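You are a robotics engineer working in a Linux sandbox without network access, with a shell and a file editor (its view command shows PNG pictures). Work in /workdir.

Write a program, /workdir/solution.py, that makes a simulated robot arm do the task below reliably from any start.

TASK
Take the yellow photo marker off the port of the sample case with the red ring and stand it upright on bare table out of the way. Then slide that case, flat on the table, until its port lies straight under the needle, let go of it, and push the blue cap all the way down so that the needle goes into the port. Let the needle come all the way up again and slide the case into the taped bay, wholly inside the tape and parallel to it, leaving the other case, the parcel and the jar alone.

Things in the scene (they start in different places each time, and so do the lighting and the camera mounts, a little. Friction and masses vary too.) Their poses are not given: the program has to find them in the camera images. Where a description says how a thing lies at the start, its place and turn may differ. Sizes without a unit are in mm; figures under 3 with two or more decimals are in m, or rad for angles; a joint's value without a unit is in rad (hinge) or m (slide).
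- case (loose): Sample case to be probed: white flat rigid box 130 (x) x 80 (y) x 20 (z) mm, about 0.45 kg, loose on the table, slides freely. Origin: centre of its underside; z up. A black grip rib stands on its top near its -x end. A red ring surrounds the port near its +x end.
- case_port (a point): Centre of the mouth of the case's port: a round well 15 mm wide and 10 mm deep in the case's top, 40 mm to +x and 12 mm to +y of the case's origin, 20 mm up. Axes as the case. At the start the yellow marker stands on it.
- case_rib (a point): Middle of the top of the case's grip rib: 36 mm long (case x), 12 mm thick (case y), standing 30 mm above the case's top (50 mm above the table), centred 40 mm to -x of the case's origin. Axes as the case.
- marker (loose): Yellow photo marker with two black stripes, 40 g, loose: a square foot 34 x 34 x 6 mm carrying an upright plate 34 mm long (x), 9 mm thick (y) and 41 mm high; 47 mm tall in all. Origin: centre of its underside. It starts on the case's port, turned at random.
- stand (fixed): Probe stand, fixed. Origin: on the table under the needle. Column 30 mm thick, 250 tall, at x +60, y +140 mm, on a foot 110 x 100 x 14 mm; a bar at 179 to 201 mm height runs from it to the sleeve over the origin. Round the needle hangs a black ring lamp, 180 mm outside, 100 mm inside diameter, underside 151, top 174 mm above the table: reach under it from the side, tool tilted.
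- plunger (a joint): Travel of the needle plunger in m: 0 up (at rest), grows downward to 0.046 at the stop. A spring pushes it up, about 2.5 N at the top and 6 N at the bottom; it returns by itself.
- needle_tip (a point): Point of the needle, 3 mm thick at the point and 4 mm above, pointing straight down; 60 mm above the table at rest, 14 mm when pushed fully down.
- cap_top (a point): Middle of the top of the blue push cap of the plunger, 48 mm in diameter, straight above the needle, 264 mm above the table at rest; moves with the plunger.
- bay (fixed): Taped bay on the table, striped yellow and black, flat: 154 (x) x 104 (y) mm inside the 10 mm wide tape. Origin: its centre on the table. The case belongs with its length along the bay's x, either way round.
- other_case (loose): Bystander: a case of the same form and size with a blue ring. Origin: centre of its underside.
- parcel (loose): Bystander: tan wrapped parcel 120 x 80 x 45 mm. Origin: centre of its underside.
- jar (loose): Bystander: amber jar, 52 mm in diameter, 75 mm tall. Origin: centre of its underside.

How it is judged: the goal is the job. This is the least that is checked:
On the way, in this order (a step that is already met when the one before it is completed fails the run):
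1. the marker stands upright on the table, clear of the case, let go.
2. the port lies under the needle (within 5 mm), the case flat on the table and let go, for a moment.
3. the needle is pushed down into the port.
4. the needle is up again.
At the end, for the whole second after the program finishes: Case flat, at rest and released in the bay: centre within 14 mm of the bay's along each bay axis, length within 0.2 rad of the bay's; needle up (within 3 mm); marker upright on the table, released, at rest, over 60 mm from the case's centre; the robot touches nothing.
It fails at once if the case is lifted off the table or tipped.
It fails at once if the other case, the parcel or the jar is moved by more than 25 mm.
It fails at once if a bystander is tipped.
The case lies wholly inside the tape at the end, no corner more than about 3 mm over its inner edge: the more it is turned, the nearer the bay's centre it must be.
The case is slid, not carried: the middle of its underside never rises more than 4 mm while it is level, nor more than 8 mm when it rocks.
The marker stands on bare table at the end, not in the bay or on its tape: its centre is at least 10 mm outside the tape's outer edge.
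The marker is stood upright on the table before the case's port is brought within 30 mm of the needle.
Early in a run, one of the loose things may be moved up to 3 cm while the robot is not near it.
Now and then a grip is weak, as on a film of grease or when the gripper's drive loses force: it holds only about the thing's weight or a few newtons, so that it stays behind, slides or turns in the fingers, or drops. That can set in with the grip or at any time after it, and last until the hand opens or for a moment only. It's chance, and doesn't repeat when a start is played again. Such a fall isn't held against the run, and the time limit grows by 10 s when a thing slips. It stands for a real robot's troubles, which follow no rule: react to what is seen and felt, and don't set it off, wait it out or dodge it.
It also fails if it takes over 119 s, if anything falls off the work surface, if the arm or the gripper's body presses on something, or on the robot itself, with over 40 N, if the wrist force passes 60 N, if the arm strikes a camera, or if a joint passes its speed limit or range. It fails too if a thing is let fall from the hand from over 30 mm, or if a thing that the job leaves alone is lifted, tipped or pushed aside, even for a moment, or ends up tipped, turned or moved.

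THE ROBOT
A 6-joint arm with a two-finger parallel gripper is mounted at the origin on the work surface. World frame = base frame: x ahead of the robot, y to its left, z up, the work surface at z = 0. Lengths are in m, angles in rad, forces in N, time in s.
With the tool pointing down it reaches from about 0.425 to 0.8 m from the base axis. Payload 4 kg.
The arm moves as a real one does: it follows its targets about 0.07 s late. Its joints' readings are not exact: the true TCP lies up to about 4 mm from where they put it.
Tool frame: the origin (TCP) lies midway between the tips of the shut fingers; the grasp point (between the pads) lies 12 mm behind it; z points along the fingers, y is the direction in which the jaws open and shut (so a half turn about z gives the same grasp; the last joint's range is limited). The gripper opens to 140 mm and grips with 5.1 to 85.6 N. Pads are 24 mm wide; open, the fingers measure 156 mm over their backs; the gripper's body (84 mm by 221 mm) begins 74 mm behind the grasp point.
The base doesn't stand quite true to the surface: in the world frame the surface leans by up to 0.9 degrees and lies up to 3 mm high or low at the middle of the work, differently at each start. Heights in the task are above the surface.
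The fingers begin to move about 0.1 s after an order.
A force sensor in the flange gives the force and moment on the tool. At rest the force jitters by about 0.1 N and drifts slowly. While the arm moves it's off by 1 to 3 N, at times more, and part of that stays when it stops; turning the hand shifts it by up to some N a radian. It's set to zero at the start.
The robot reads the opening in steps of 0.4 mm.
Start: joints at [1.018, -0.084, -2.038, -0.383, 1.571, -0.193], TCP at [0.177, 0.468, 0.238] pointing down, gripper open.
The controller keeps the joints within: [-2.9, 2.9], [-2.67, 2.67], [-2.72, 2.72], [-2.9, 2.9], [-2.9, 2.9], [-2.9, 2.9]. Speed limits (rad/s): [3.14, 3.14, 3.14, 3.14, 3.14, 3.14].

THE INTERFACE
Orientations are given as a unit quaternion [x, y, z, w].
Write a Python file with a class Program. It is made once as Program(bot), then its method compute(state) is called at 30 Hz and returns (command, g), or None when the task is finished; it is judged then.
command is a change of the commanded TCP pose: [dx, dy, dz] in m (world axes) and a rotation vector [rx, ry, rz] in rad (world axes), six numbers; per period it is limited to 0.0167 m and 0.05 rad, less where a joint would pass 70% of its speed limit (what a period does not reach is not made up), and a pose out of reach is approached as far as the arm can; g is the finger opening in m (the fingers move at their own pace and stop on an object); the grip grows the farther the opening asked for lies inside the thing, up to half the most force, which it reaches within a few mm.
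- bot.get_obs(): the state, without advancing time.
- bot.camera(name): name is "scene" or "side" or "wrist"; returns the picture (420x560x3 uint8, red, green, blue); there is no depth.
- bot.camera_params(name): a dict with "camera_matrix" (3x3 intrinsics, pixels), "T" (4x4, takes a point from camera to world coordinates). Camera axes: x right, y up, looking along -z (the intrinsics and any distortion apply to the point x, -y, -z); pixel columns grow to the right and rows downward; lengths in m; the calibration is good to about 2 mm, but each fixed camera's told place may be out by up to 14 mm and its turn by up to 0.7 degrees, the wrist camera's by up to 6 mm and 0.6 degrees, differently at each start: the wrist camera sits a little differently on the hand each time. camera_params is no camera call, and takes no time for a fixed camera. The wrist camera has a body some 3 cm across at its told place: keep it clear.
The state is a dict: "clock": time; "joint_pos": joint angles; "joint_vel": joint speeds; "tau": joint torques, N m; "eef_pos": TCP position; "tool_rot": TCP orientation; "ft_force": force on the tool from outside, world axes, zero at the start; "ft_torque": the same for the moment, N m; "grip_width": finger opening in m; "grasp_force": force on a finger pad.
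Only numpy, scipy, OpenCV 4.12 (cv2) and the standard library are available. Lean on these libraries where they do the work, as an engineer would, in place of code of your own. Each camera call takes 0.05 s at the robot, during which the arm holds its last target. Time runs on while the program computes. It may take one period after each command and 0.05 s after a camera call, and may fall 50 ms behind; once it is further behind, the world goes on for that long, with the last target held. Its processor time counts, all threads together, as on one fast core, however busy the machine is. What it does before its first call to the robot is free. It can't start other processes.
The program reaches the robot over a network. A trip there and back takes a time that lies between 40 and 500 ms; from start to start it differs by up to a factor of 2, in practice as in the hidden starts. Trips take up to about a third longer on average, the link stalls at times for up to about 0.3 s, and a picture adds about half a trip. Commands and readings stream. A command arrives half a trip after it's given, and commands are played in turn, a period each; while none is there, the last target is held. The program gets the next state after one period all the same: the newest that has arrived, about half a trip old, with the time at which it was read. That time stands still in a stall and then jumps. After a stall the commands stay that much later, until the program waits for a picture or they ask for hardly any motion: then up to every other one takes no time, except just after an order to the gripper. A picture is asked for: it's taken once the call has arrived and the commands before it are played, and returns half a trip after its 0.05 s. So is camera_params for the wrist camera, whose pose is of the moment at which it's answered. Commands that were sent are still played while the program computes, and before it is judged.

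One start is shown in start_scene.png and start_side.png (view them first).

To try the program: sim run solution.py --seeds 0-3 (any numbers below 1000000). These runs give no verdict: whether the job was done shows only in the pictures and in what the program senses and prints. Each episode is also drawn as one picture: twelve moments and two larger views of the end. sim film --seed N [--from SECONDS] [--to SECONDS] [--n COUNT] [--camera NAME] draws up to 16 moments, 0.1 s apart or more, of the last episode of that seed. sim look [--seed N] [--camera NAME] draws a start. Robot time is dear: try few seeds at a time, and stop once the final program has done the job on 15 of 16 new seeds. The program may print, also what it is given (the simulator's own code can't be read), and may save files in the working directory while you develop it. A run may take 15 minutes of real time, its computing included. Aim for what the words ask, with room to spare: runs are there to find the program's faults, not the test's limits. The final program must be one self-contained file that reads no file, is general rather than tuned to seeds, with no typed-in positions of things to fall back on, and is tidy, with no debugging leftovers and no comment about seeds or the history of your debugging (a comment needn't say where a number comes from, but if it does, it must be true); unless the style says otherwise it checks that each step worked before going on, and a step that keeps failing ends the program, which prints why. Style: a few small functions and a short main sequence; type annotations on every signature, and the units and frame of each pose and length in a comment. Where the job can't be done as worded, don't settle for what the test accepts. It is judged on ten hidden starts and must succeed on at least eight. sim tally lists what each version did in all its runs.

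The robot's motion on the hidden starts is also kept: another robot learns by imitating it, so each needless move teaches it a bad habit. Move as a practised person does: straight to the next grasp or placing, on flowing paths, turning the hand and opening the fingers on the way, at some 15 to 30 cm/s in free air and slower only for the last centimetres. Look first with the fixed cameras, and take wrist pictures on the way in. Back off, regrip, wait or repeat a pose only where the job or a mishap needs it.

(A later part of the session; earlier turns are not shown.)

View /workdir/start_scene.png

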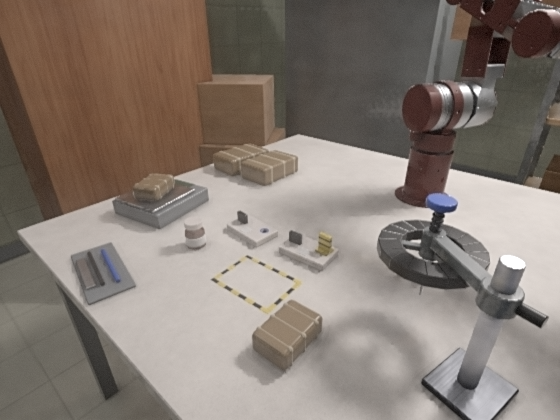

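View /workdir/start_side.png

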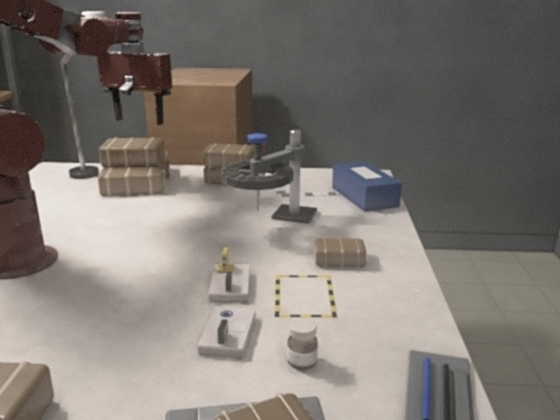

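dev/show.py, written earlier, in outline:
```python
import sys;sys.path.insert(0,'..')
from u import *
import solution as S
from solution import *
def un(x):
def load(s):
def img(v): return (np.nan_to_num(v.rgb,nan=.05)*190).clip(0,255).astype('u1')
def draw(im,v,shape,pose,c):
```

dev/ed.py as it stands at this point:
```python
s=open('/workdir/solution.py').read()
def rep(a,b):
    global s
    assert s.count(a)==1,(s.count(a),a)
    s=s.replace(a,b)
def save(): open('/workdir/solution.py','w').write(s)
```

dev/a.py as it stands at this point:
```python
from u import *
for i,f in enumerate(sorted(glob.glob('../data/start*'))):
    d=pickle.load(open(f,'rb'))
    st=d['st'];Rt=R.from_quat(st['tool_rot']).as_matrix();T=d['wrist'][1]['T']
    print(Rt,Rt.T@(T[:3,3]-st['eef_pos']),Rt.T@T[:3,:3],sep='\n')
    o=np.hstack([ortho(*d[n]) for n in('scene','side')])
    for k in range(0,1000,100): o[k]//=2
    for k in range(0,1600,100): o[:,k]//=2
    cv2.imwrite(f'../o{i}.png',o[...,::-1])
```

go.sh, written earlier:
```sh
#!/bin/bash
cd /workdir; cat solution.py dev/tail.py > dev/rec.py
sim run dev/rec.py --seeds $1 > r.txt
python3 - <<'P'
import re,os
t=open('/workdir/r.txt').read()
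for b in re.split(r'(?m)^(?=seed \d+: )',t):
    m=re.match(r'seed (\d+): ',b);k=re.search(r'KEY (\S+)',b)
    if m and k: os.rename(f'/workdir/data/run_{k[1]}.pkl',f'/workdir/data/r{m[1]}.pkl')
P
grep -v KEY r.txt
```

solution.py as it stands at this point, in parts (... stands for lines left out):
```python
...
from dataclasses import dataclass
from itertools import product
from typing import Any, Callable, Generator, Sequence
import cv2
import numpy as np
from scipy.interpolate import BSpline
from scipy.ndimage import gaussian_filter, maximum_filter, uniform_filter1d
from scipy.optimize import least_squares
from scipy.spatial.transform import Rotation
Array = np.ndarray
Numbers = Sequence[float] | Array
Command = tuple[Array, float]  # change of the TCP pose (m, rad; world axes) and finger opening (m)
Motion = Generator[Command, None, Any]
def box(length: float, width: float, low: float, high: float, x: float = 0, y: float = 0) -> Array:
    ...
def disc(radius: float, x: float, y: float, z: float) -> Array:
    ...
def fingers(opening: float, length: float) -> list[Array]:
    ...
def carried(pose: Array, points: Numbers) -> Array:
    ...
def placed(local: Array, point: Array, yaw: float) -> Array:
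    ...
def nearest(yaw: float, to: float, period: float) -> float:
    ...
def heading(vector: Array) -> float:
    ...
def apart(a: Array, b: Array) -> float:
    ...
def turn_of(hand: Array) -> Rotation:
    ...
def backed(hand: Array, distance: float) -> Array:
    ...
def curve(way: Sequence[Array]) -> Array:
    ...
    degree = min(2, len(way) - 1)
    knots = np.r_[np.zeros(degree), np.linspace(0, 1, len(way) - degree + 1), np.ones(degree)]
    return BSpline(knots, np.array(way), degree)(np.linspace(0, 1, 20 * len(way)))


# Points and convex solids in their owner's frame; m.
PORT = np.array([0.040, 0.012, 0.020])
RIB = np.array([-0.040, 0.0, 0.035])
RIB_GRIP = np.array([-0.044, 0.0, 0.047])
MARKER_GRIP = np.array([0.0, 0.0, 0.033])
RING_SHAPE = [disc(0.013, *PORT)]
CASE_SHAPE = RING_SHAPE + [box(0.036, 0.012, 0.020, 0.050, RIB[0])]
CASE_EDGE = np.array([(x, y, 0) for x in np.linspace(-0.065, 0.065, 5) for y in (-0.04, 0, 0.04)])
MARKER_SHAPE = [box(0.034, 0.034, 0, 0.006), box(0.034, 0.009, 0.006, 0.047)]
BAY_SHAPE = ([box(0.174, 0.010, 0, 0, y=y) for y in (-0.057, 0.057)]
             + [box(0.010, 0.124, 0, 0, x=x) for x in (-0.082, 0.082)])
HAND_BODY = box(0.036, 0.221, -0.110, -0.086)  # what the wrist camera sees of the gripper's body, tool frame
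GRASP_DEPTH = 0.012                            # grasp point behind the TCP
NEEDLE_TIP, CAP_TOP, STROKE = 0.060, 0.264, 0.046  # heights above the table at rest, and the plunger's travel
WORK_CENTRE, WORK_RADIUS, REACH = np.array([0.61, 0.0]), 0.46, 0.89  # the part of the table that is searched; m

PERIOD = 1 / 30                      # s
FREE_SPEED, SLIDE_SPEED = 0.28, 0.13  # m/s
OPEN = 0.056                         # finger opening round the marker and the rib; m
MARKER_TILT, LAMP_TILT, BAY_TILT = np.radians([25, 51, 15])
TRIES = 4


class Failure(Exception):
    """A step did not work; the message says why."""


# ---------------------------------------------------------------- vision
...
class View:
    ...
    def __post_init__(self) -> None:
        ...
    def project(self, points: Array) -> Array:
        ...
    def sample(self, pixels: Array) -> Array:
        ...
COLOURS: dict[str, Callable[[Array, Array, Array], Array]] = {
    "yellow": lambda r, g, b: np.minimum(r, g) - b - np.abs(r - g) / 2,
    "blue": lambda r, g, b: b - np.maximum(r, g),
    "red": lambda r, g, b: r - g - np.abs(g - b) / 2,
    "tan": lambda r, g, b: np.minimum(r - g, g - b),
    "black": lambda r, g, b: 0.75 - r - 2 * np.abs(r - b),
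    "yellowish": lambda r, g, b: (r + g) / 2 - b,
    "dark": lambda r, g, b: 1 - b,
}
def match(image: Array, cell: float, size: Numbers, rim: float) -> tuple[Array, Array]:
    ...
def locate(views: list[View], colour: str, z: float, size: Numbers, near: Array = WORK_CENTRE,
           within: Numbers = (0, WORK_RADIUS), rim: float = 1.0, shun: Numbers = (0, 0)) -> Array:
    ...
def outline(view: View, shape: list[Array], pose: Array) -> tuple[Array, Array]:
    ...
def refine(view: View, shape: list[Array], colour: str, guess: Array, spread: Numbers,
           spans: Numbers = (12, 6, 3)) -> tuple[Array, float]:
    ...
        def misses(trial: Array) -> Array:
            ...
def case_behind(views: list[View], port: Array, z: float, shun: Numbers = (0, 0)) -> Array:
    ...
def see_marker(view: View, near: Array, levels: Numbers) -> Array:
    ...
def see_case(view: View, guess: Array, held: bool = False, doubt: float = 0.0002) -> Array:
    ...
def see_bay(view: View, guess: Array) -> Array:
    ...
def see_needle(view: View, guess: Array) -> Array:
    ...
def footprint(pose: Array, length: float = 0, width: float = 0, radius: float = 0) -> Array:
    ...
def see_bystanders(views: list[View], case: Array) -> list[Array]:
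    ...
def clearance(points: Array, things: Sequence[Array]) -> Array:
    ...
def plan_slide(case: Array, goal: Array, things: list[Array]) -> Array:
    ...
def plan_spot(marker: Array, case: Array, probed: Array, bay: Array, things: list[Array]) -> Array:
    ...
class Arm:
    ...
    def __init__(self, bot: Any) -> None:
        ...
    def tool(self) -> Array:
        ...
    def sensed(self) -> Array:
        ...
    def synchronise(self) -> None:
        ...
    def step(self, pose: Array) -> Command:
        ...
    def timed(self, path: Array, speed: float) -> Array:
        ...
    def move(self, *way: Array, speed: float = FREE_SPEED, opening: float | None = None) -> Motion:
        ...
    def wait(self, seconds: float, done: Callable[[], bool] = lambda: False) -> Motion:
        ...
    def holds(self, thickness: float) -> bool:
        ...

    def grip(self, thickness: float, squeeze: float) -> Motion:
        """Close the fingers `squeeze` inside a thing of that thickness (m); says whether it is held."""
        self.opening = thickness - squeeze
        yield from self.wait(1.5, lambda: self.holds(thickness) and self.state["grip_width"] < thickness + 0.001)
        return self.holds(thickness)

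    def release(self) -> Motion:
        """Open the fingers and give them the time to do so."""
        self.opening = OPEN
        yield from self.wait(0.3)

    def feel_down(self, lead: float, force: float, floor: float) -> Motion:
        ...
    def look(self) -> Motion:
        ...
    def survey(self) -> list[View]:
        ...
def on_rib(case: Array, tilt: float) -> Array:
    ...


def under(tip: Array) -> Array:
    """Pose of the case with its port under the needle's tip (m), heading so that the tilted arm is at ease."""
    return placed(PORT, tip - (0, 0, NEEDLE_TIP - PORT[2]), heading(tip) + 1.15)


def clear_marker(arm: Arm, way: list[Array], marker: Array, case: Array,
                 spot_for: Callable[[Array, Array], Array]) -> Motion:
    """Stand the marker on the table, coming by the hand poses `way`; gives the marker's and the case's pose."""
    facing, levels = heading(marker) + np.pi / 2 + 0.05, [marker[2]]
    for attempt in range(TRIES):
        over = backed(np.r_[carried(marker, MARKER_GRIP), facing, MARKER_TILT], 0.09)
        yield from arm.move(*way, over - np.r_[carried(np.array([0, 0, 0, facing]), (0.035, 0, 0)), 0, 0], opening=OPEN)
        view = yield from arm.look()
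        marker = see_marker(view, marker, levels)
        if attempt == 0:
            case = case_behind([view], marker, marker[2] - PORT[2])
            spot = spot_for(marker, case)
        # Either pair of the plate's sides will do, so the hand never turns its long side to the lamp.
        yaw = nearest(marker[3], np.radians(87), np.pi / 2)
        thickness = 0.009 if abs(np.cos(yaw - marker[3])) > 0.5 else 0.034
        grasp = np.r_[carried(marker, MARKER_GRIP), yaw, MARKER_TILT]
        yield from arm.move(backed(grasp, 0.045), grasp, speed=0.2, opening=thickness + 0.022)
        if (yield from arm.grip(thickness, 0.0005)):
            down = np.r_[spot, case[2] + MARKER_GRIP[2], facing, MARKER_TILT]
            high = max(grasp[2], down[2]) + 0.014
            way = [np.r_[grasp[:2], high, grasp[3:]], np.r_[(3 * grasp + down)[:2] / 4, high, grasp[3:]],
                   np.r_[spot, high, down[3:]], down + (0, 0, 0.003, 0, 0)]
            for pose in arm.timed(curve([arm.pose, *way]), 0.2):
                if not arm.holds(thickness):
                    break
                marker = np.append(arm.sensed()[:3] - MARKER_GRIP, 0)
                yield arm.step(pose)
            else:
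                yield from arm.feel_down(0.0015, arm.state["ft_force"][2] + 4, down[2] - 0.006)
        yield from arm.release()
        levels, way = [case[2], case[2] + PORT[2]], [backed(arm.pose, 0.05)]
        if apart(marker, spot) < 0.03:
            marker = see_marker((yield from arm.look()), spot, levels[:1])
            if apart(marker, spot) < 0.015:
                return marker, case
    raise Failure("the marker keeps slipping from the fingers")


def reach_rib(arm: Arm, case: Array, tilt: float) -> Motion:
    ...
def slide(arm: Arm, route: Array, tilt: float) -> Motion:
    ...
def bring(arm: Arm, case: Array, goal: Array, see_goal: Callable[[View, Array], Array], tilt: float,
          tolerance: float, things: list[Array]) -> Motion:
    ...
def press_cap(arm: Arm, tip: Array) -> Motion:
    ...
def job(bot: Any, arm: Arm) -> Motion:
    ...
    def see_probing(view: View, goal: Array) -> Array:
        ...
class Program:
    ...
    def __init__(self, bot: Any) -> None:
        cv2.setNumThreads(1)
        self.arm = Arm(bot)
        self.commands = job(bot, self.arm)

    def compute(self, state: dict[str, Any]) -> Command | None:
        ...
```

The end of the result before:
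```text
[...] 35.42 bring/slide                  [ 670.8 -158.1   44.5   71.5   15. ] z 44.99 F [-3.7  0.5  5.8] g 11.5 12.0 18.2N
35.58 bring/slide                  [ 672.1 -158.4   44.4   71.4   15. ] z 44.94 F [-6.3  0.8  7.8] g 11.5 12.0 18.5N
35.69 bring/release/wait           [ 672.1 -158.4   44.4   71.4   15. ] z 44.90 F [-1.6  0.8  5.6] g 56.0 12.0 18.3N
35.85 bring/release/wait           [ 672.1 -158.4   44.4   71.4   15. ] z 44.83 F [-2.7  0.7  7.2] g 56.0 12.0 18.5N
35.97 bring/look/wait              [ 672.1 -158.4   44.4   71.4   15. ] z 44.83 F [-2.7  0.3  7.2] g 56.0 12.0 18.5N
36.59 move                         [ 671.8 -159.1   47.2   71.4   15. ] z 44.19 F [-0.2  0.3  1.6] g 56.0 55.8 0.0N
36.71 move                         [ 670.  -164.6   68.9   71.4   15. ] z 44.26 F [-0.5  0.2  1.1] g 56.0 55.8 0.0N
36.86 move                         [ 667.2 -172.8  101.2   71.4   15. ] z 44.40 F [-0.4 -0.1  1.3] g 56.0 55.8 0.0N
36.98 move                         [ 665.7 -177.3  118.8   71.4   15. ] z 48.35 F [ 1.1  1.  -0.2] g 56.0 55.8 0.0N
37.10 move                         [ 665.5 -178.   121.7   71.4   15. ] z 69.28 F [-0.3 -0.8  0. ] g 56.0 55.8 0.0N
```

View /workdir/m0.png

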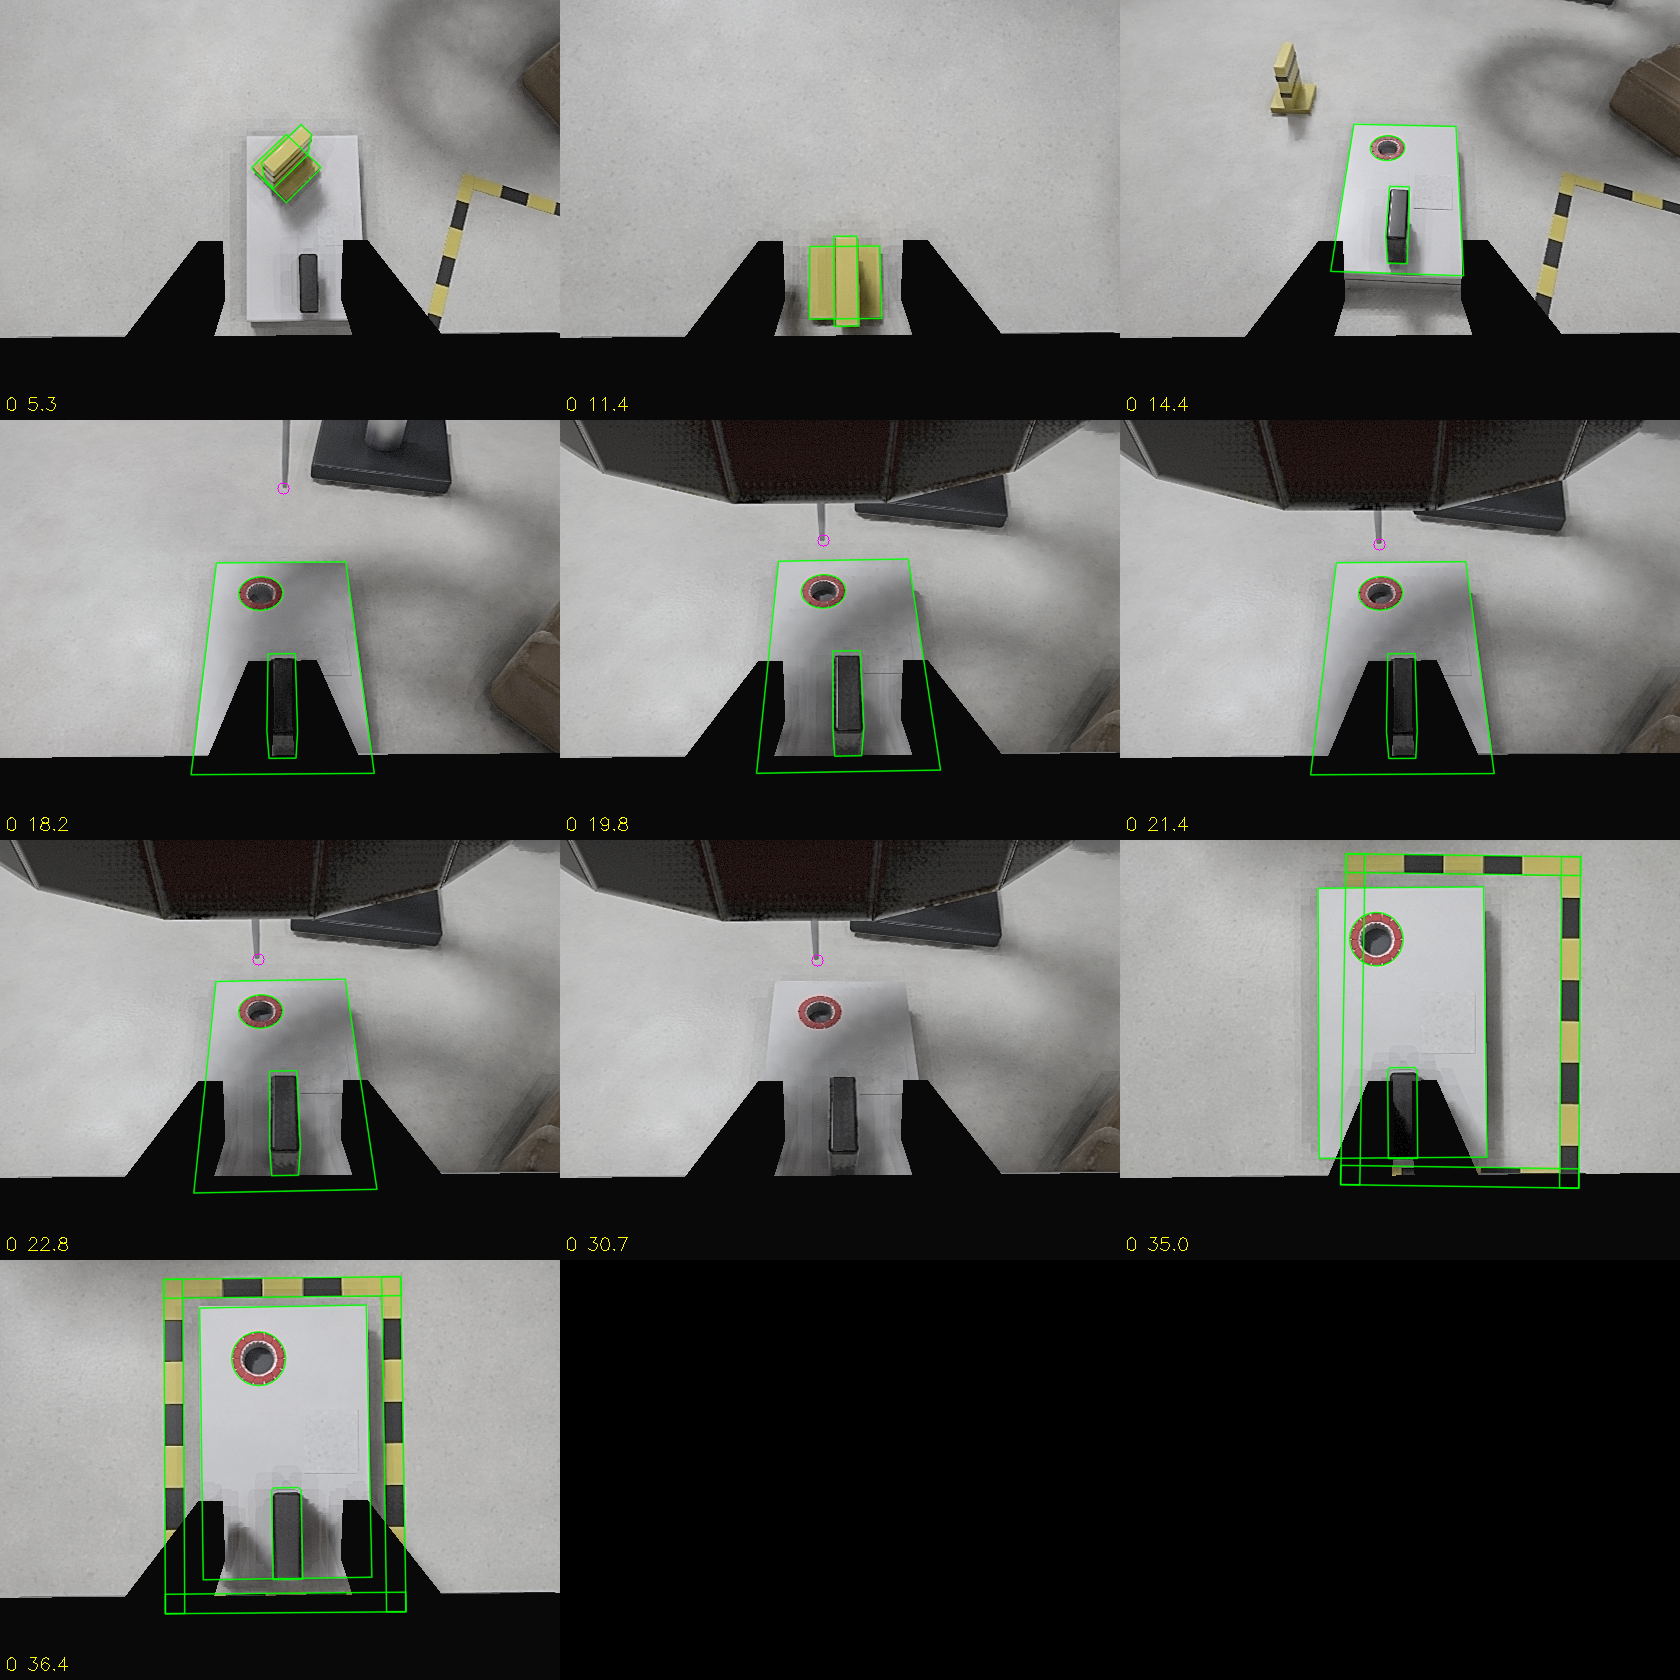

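```bash
cd /workdir/dev; cat > t2.py <<'E'
from show import *
L=load(sys.argv[1]);t0,t1=map(float,sys.argv[2:4])
for st,p,m,g,name in L['st'][::2]:
    if t0<=st['clock']<=t1: print(f"{st['clock']:5.2f} {name:22s}",(p*[1e3,1e3,1e3,57.3,57.3]).round(1),(m*[1e3,1e3,1e3,57.3,57.3]).round(1),st['ft_force'].round(1),round(st['grasp_force']))
E
python3 t2.py 0 17.5 20.6
```

```text
17.50 bring/slide            [590.2  49.3  48.2  82.9  51. ] [580.2  19.9  48.7  84.4  51. ] [-2.5 -3.1  7.1] 18
17.57 bring/slide            [590.5  50.1  48.3  82.9  51. ] [583.1  27.5  48.8  84.   51. ] [-2.6 -1.3  5.7] 18
17.63 bring/slide            [590.5  50.3  48.4  82.8  51. ] [585.7  34.4  48.9  83.7  51. ] [-2.1 -2.   6.9] 18
17.69 bring/slide            [590.6  50.3  48.4  82.8  51. ] [587.6  39.6  48.9  83.4  51. ] [-3.  -2.6  7.7] 18
17.74 bring/look/wait        [590.6  50.3  48.4  82.8  51. ] [588.9  43.1  48.9  83.2  51. ] [-3.1 -3.   8.1] 18
18.22 bring/slide            [590.6  50.3  48.5  82.8  51. ] [591.1  49.7  49.   82.9  51. ] [-1.1 -4.   8.1] 18
18.27 bring/slide            [590.9  51.   48.5  82.8  51. ] [591.1  49.9  49.   82.9  51. ] [-1.2 -3.7  8.1] 18
18.32 bring/slide            [592.1  54.1  48.5  82.7  51. ] [591.   50.   49.   82.9  51. ] [-1.  -4.1  8.6] 18
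18.38 bring/slide            [594.5  60.2  48.5  82.5  51. ] [591.   50.   49.   82.9  51. ] [-1.6 -3.8  9.3] 18
18.48 bring/slide            [597.7  68.   48.5  82.2  51. ] [591.   50.1  49.   82.9  51. ] [-1.5 -4.3  9.1] 18
18.54 bring/slide            [600.9  76.   48.5  81.8  51. ] [591.   50.1  49.   82.9  51. ] [-1.6 -4.2  9.5] 18
18.61 bring/slide            [603.8  83.3  48.5  81.6  51. ] [591.   50.3  49.   82.9  51. ] [-1.6 -4.2  9. ] 18
18.68 bring/slide            [606.   88.8  48.5  81.3  51. ] [591.2  50.5  49.   82.8  51. ] [-3.6 -4.7 10.3] 18
18.75 bring/slide            [607.1  91.6  48.5  81.2  51. ] [592.6  53.   49.   82.6  50.9] [-3.1 -5.8  9. ] 18
18.82 bring/slide            [607.5  92.5  48.5  81.2  51. ] [595.1  58.9  49.   82.3  50.9] [-2.9 -3.1  8.6] 18
18.88 bring/slide            [607.5  92.6  48.6  81.2  51. ] [598.2  67.3  49.1  82.1  51. ] [-1.8 -3.3  9.6] 18
18.95 bring/release/wait     [607.5  92.6  48.6  81.2  51. ] [601.4  75.9  49.2  81.9  51. ] [-2.2 -3.1  9.6] 18
19.02 bring/release/wait     [607.5  92.6  48.6  81.2  51. ] [604.7  84.4  49.2  81.6  51.1] [-2.5 -4.1 10.8] 18
19.09 bring/release/wait     [607.5  92.6  48.6  81.2  51. ] [606.6  90.2  49.3  81.5  51.1] [-2.5 -4.  11.6] 18
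19.16 bring/release/wait     [607.5  92.6  48.6  81.2  51. ] [607.6  92.9  49.3  81.4  51.2] [-3.  -3.7 13.2] 18
19.22 bring/look/wait        [607.5  92.6  48.6  81.2  51. ] [607.8  93.4  49.3  81.3  51.2] [-3.7 -3.5 13.1] 18
19.27 bring/look/wait        [607.5  92.6  48.6  81.2  51. ] [607.8  93.4  49.3  81.3  51.1] [-3.6 -3.4 12.4] 18
19.82 bring/move             [607.5  92.6  48.6  81.2  51. ] [606.9  93.1  47.9  81.1  51. ] [-1.4 -1.4  4.4] 0
19.88 bring/move             [607.7  92.8  48.6  81.3  51. ] [607.2  92.9  48.2  81.1  51. ] [-1.5 -1.1  4.1] 0
19.94 bring/move             [608.1  93.2  48.6  81.5  51. ] [607.3  92.8  48.3  81.1  51. ] [-1.3 -1.   4. ] 0
19.98 bring/move             [608.5  93.5  48.5  81.7  51. ] [607.3  92.7  48.4  81.2  51. ] [-1.5 -1.3  4. ] 0
20.08 bring/move             [608.6  93.7  48.5  81.8  51. ] [607.4  92.7  48.5  81.2  51. ] [-1.6 -1.   4. ] 0
20.15 bring/move             [608.6  93.7  48.5  81.8  51. ] [607.6  92.6  48.6  81.2  51. ] [-1.2 -1.4  4.3] 0
20.22 bring/grip/wait        [608.6  93.7  48.5  81.8  51. ] [608.1  92.5  48.8  81.4  51. ] [-1.7 -1.3  4.1] 0
20.27 bring/grip/wait        [608.6  93.7  48.5  81.8  51. ] [608.5  92.5  48.9  81.5  51. ] [-1.5 -1.8  3.8] 0
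20.34 bring/grip/wait        [608.6  93.7  48.5  81.8  51. ] [608.8  93.   48.9  81.7  51. ] [-1.1 -1.5  3.9] 0
20.41 bring/grip/wait        [608.6  93.7  48.5  81.8  51. ] [609.1  93.3  49.   81.8  51. ] [-1.5 -0.9  4.2] 0
20.48 bring/grip/wait        [608.6  93.7  48.5  81.8  51. ] [609.   93.4  48.9  81.8  51. ] [-1.4 -1.5  3.9] 0
20.54 bring/grip/wait        [608.6  93.7  48.5  81.8  51. ] [608.9  93.4  48.8  81.8  51. ] [-1.3 -1.5  4.1] 0
```

```bash
cd /workdir/dev; python3 - <<'E'
from ed import *
import ed
a=ed.s.index('def clear_marker');b=ed.s.index('class Program')
ed.s=ed.s[:a]+'''def carry(arm: Arm, case: Array, spot: Array, yaw: float) -> Motion:
    """Carry the held marker low, off the case, and set it down at `spot` [x, y] (m); gives where it was last held."""
    grasp, down = arm.pose, np.r_[spot, case[2] + MARKER_GRIP[2] + 0.003, yaw, MARKER_TILT]
    level = np.linspace(grasp, down, 20)
    level[:, 2] = grasp[2] + 0.013
    off_case = level[np.argmax(clearance(level, [footprint(case, 0.13, 0.08)]) > 0.03)]
    last = arm.sensed()
    for pose in arm.timed(curve([grasp, level[0], off_case, down]), 0.2):
        if not arm.holds():
            return last
        last = arm.sensed()
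        yield arm.step(pose)
    yield from arm.feel_down(0.002, arm.state["ft_force"][2] + 4, down[2] - 0.01)
    return arm.sensed()


def clear_marker(arm: Arm, way: list[Array], marker: Array, spot_for: Callable[[Array, Array], Array]) -> Motion:
    """Stand the marker on the table, coming by the hand poses `way`; gives the marker's and the case's pose."""
    levels = [PORT[2]]
    for attempt in range(TRIES):
        over = np.r_[marker[:2] - (0, 0.035), marker[2] + MARKER_GRIP[2], FACING, MARKER_TILT]
        yield from arm.move(*way, backed(over, 0.09), opening=OPEN)
        view = yield from arm.look()
        marker = see_marker(view, marker, levels)
        if attempt == 0:
            case = case_behind([view], marker, 0)
            spot = spot_for(marker, case)
        # Either pair of the plate's sides will do, so the hand never turns its long side to the lamp.
        grasp = np.r_[carried(marker, MARKER_GRIP), nearest(marker[3], FACING, np.pi / 2), MARKER_TILT]
        thickness = 0.009 if abs(np.cos(grasp[3] - marker[3])) > 0.5 else 0.034
        yield from arm.move(backed(grasp, 0.045), grasp, speed=0.22, opening=thickness + 0.022)
        yield from arm.grip(thickness)
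        marker[:2] = (yield from carry(arm, case, spot, FACING))[:2]
        yield from arm.release()
        if apart(marker, spot) < 0.005 and apart(arm.pose, spot) < 0.001:
            marker = see_marker((yield from arm.look()), spot, [0])
            if apart(marker, spot) < 0.015:
                return marker, case
        levels, way = [0, PORT[2]], [backed(arm.pose, 0.05)]
    raise Failure("the marker keeps slipping from the fingers")


def reach_rib(arm: Arm, case: Array, tilt: float) -> Motion:
    """Put the open fingers astride the rib of the case at about that pose; gives the pose seen on the way in."""
    over = backed(on_rib(case, tilt), 0.07)
    clear = backed(arm.pose, 0.06 / np.cos(arm.pose[4]))
    yield from arm.move(clear, np.r_[over[:2], max(over[2], clear[2]), over[3:]], over)
    case = see_case((yield from arm.look()), case, doubt=0.005)
    yield from arm.move(backed(on_rib(case, tilt), 0.035), on_rib(case, tilt), speed=0.2, opening=0.034)
    return case


def slide(arm: Arm, route: Array, tilt: float, speed: float) -> Motion:
    """Slide the held case along its poses `route` at `speed` (m/s), easing the hand to `tilt`.

    Stops if the rib leaves the fingers. Gives the case's pose as reckoned from the hand's."""
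    start = arm.sensed()
    grip = np.append(carried(np.array([0, 0, 0, -route[0, 3]]), start[:3] - route[0, :3])[:2], RIB_GRIP[2])
    twist, tilts = start[3] - route[0, 3], np.linspace(arm.pose[4], tilt, len(route))
    for pose in arm.timed(np.array([np.r_[carried(c, grip), c[3] + twist, t] for c, t in zip(route, tilts)]), speed):
        if not arm.holds():
            break
        # The table leans a little: aiming just below the height read keeps the case lightly pressed onto it.
        pose[2] = np.clip(arm.sensed()[2] - 0.0005, start[2] - 0.007, start[2] + 0.007)
        yield arm.step(pose)
    hand = arm.pose if arm.holds() else arm.sensed()
    return placed(grip, hand, hand[3] - twist)


def bring(arm: Arm, goal: Array, see_goal: Callable[[View, Array], Array], tilt: float, tolerance: float,
          things: list[Array]) -> Motion:
    """Slide the case, its rib between the open fingers, to within `tolerance` (m) of `goal` and let go.

    `see_goal` corrects the goal pose from a wrist picture. Gives the corrected goal."""
    def measure(held: bool) -> Motion:
        """Correct the poses from a wrist picture; says whether the rib is still in place between the fingers."""
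        nonlocal case, goal
        view = yield from arm.look()
        case = see_case(view, case, held)
        if apart(carried(case, RIB_GRIP), arm.pose) > 0.008:
            return False
        goal = see_goal(view, np.r_[goal[:2], case[2], goal[3]])
        return True

    for _ in range(TRIES):
        yield from arm.grip(0.012)
        case, in_place = placed(RIB_GRIP, arm.sensed(), arm.pose[3]), True
        if apart(case, goal) > 0.04:
            route = plan_slide(case, goal, things)
            case = yield from slide(arm, route[np.hypot(*(route - goal)[:, :2].T) > 0.025], tilt, SLIDE_SPEED)
            in_place = arm.holds() and (yield from measure(held=True))
        if in_place:
            case = yield from slide(arm, curve([case, goal]), tilt, SLIDE_SPEED / 2.5)
            in_place = arm.holds()
        yield from arm.release()
        if not (in_place and (yield from measure(held=False))):
            yield from reach_rib(arm, case, arm.pose[4])
        elif apart(carried(case, PORT), carried(goal, PORT)) > tolerance or abs(case[3] - goal[3]) > 0.06:
            yield from arm.move(on_rib(case, arm.pose[4]))
        else:
            return goal
    raise Failure("the case does not get to its place")


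def see_probing(view: View, goal: Array) -> Array:
    """Pose of the case with its port under the needle, corrected from a picture."""
    return placed(NEEDLE, see_needle(view, carried(goal, NEEDLE)), goal[3])


def press_cap(arm: Arm, probed: Array) -> Motion:
    """Push the cap over the case at that pose to a stop and come back; gives the plunger's travel (m)."""
    home, free = arm.pose, arm.state["ft_force"][2]
    corner = GRASP_DEPTH * np.cos(home[4]) + 0.012 * np.sin(home[4])  # lowest edge of the fingers below the grasp point
    touch = np.r_[carried(probed, (*NEEDLE[:2], CAP_TOP + corner)), home[3:]]
    up, out = np.array([0, 0, 1, 0, 0]), backed(home, 0.08)
    way = [out, np.r_[out[:2], touch[2:]] + 0.03 * up, touch + 0.03 * up]
    yield from arm.move(*way, touch + 0.008 * up, opening=0.0)
    yield from arm.move(touch - (STROKE - 0.002) * up, speed=0.07)
    stopped = yield from arm.feel_down(0.002, free + 10, touch[2] - STROKE - 0.012)
    travel = touch[2] - arm.sensed()[2]
    print('PRESS',travel*1e3)
    yield from arm.move(touch + 0.008 * up, speed=0.12)
    yield from arm.move(*way[::-1], home, opening=0.04)
    if not stopped:
        raise Failure("the cap's stop was not felt")
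    if apart(see_probing((yield from arm.look()), probed), probed) > 0.003:
        raise Failure("the needle has not come up again")
    return travel


def job(arm: Arm) -> Motion:
    """The main sequence."""
    yield from arm.wait(0.1)  # the arm settles on its target once it is commanded
    views = arm.survey()
    tip = np.append(locate(views, "blue", CAP_TOP - 0.006, (0.044, 0.044))[:2], NEEDLE[2])
    probed = placed(NEEDLE, tip, heading(tip) + 1.15)  # so turned, the tilted arm stays clear of its own base
    marker = np.r_[locate(views, "yellow", 0.04, (0.026, 0.026))[:2], PORT[2], 0]
    bay = locate(views, "yellowish", 0, (0.174, 0.124), rim=0.01)
    bay[3] = nearest(bay[3], FACING, np.pi)
    things = see_bystanders(views, case_behind(views, marker, 0))

    past_lamp = [np.r_[0.48 * tip[:2] / np.hypot(*tip[:2]), arm.pose[2], FACING, MARKER_TILT / 2],
                 np.r_[marker[:2] - (0, 0.03), arm.pose[2], FACING, MARKER_TILT]]
    marker, case = yield from clear_marker(arm, past_lamp, marker, lambda m, c: plan_spot(m, c, probed, bay, things))
    things = see_bystanders(arm.survey(), case) + [footprint(marker, radius=0.024)]
    yield from reach_rib(arm, case, LAMP_TILT)
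    for _ in range(2):
        probed = yield from bring(arm, probed, see_probing, LAMP_TILT, 0.0025, things)
        if (yield from press_cap(arm, probed)) > STROKE - 0.004:  # on the case's top the needle stops 6 mm early
            break
    else:
        raise Failure("the needle does not go into the port")
    yield from bring(arm, bay, see_bay, BAY_TILT, 0.005, things)
    yield from arm.move(backed(arm.pose, 0.08))


'''+ed.s[b:]
rep('job(bot, self.arm)','job(self.arm)')
a=ed.s.index('def under');b=ed.s.index('def carry');ed.s=ed.s[:a]+ed.s[b:]
a=ed.s.index('    def holds');b=ed.s.index('    def release')
ed.s=ed.s[:a]+'''    def holds(self) -> bool:
        """Whether there is something between the pads."""
        return self.state["grasp_force"] > 0.1

    def grip(self, thickness: float) -> Motion:
        """Close the fingers on a thing of that thickness (m), so lightly that it slips before anything is forced."""
        self.opening = thickness - 0.0005
        yield from self.wait(1.2, lambda: self.holds() and self.state["grip_width"] < thickness + 0.001)

'''+ed.s[b:]
rep('NEEDLE_TIP, CAP_TOP, STROKE = 0.060, 0.264, 0.046  # heights above the table at rest, and the plunger\'s travel','CAP_TOP, STROKE = 0.264, 0.046                 # height above the table at rest, and the plunger\'s travel')
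rep('RIB = np.array([-0.040, 0.0, 0.035])\n','NEEDLE = np.array([0.040, 0.012, 0.060])  # the tip at rest, seen from a case that lies under it\nRIB = np.array([-0.040, 0.0, 0.035])\n')
rep('MARKER_TILT, LAMP_TILT, BAY_TILT = np.radians([25, 51, 15])\n','MARKER_TILT, LAMP_TILT, BAY_TILT = np.radians([25, 51, 15])\nFACING = np.radians(87)              # the hand\'s heading at ease: the last joint allows 45 degrees either way\n')
save()
E
./go.sh 1-4; python3 show.py 1 2
```

View /workdir/m0.png

```text
seed 1: ran (20.29 s, 0.28 s of it while the program computed)
  peaks (forces smoothed over 0.04 s; joint_speed as a share of its limit): {'wrist_N': 15.47, 'joint_speed': 0.51}
  printed:
    mount (array([-0.0022, -0.0042, -0.0033, -0.0054]), np.float64(0.74))
      1.4 see_bystanders 0.12s [[0.683, -0.144, 1.478], [0.799, 0.063, 0.0], [0.666, -0.325, 0.0]] []
      5.4 see_marker 0.23s [ 0.5174 -0.0213  0.02    1.6358] [0.91, 0.89, 0.86, 0.44, 0.38, 0.37]
      5.4 plan_spot 0.06s [ 0.4174 -0.1113] []
      9.9 see_marker 0.30s [ 0.4184 -0.1118 -0.0002  1.5242] [0.81, 0.51, 0.21, 0.2, 0.15, 0.14]
     10.8 see_bystanders 0.12s [[0.683, -0.144, 1.478], [0.799, 0.063, 0.0], [0.666, -0.325, 0.0]] []
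     12.6 see_case 0.05s [ 0.532  -0.0577 -0.003   1.6131] [0.81]
     16.9 see_case 0.03s [ 0.5591  0.1648 -0.003   1.5531] [1.0]
     16.9 see_needle 0.02s [0.5429 0.2432 0.057 ] []
     18.9 ! see_case the case with the red ring is not seen [0.53]
    Stopped: the case with the red ring is not seen.
seed 2: ran (34.42 s, 0.29 s of it while the program computed)
  peaks (forces smoothed over 0.04 s; joint_speed as a share of its limit): {'wrist_N': 13.95, 'joint_speed': 0.38}
  printed:
    mount (array([-0.0041,  0.0011, -0.0005,  0.0056]), np.float64(0.75))
      1.3 see_bystanders 0.12s [[0.524, -0.225, 1.373], [0.825, 0.079, 0.0], [0.699, -0.315, 0.0]] []
      5.2 see_marker 0.29s [0.5614 0.0083 0.02   0.6091] [0.75, 0.66, 0.64, 0.49, 0.49, 0.45]
      5.2 plan_spot 0.07s [0.4514 0.0383] []
     10.8 see_marker 0.31s [ 0.4527  0.0392 -0.0036 -0.0703] [0.94, 0.59, 0.31, 0.26, 0.25, 0.22]
     11.5 see_bystanders 0.13s [[0.524, -0.226, 1.376], [0.825, 0.079, 0.0], [0.699, -0.315, 0.0]] []
     13.4 see_case 0.05s [ 0.5583 -0.0313 -0.0033  1.1558] [0.85]
     17.3 see_case 0.04s [ 0.5991  0.1457 -0.0018  1.4483] [0.96]
     17.3 see_needle 0.02s [0.5888 0.2084 0.0582] []
     18.9 see_case 0.06s [ 0.5981  0.168  -0.0017  1.4999] [0.86]
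     18.9 see_needle 0.02s [0.5875 0.2076 0.0583] []
    PRESS 44.59456391530567
     26.2 see_needle 0.02s [0.587  0.2073 0.0583] []
     30.1 see_case 0.04s [ 0.6886 -0.0744 -0.0026  1.4926] [0.88]
     30.1 see_bay 0.22s [ 0.6881 -0.1146 -0.0033  1.483 ] [0.78]
     32.1 see_case 0.04s [ 0.6881 -0.1141 -0.0064  1.4869] [0.9]
     32.1 see_bay 0.15s [ 0.6876 -0.1139 -0.0046  1.4839] [1.0]
seed 3: ran (40.85 s, 0.34 s of it while the program computed)
  peaks (forces smoothed over 0.04 s; joint_speed as a share of its limit): {'wrist_N': 14.29, 'joint_speed': 0.4}
  printed:
    mount (array([ 0.0004,  0.0003, -0.0052,  0.0014]), np.float64(0.6764705882352942))
      1.4 see_bystanders 0.10s [[0.695, -0.1, 1.289], [0.828, 0.085, 0.0], [0.671, -0.307, 0.0]] []
      5.4 see_marker 0.24s [ 0.5369 -0.0688  0.0199  1.2737] [0.7, 0.67, 0.47, 0.44, 0.38, 0.28]
      5.4 plan_spot 0.04s [0.4369 0.0412] []
     10.7 see_marker 0.25s [ 0.4386  0.0441 -0.0098  1.528 ] [1.0, 0.33, 0.29, 0.27, 0.17, 0.16]
     11.5 see_bystanders 0.12s [[0.695, -0.1, 1.289], [0.828, 0.084, 0.0], [0.671, -0.307, 0.0]] []
     13.7 see_case 0.05s [ 0.5371 -0.1057 -0.0086  1.2345] [0.92]
     18.3 see_case 0.04s [ 0.5709  0.1567 -0.0072  1.499 ] [0.96]
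     18.3 see_needle 0.02s [0.5532 0.2259 0.0528] []
     20.0 see_case 0.06s [ 0.564   0.1852 -0.0072  1.5323] [0.88]
     20.0 see_needle 0.02s [0.5525 0.2253 0.0528] []
    PRESS 43.37770254332149
     27.9 see_needle 0.01s [0.552  0.2252 0.0528] []
     33.1 see_case 0.03s [ 0.53   -0.2508 -0.0146  1.6416] [0.88]
     33.1 see_bay 0.19s [ 0.5203 -0.2802 -0.0088  1.648 ] [0.61]
     34.9 see_case 0.07s [ 0.5175 -0.2828 -0.0119  1.5678] [0.62]
     36.1 see_case 0.05s [ 0.5154 -0.2826 -0.0149  1.5111] [0.61]
     39.4 ! see_case the case with the red ring is not seen [0.56]
    Stopped: the case with the red ring is not seen.
seed 4: ran (34.96 s, 0.35 s of it while the program computed)
  peaks (forces smoothed over 0.04 s; joint_speed as a share of its limit): {'wrist_N': 17.02, 'joint_speed': 0.43}
  printed:
    mount (array([ 0.0014, -0.0001,  0.0029, -0.0082]), np.float64(0.7551020408163265))
      1.4 see_bystanders 0.12s [[0.704, -0.138, 1.463], [0.831, 0.089, 0.0], [0.67, -0.371, 0.0]] []
      5.5 see_marker 0.22s [ 0.565  -0.0371  0.02    1.2798] [0.98, 0.98, 0.48, 0.43, 0.36, 0.28]
      5.5 plan_spot 0.06s [ 0.455  -0.0171] []
     10.3 see_marker 0.23s [ 0.456  -0.017  -0.      1.5235] [0.92, 0.55, 0.19, 0.16, 0.12, 0.12]
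     11.1 see_bystanders 0.13s [[0.704, -0.138, 1.463], [0.831, 0.089, 0.0], [0.667, -0.373, 0.0]] []
     13.1 see_case 0.04s [ 0.5687 -0.0754 -0.0015  1.3298] [0.9]
     17.1 see_case 0.05s [ 0.6094  0.106  -0.002   1.416 ] [0.92]
     17.1 see_needle 0.02s [0.6137 0.1803 0.058 ] []
     18.9 see_case 0.06s [ 0.6212  0.1396 -0.0023  1.4433] [0.86]
     18.9 see_needle 0.02s [0.6142 0.1806 0.0577] []
    PRESS 43.54602346736039
     26.0 see_needle 0.02s [0.614  0.1815 0.0577] []
     31.0 see_case 0.04s [ 0.5219 -0.2556 -0.003   1.4148] [0.9]
     31.0 see_bay 0.23s [ 0.521  -0.2733  0.0015  1.3496] [0.74]
     32.6 see_case 0.06s [ 0.5217 -0.2739 -0.0029  1.3603] [0.8]
     32.6 see_bay 0.19s [ 0.5211 -0.2742  0.0017  1.347 ] [1.0]
seed 1 drawn, picture: /workdir/pics/film_27_1.png
seed 2 drawn, picture: /workdir/pics/film_27_2.png
seed 3 drawn, picture: /workdir/pics/film_27_3.png
seed 4 drawn, picture: /workdir/pics/film_27_4.png
4 run
```

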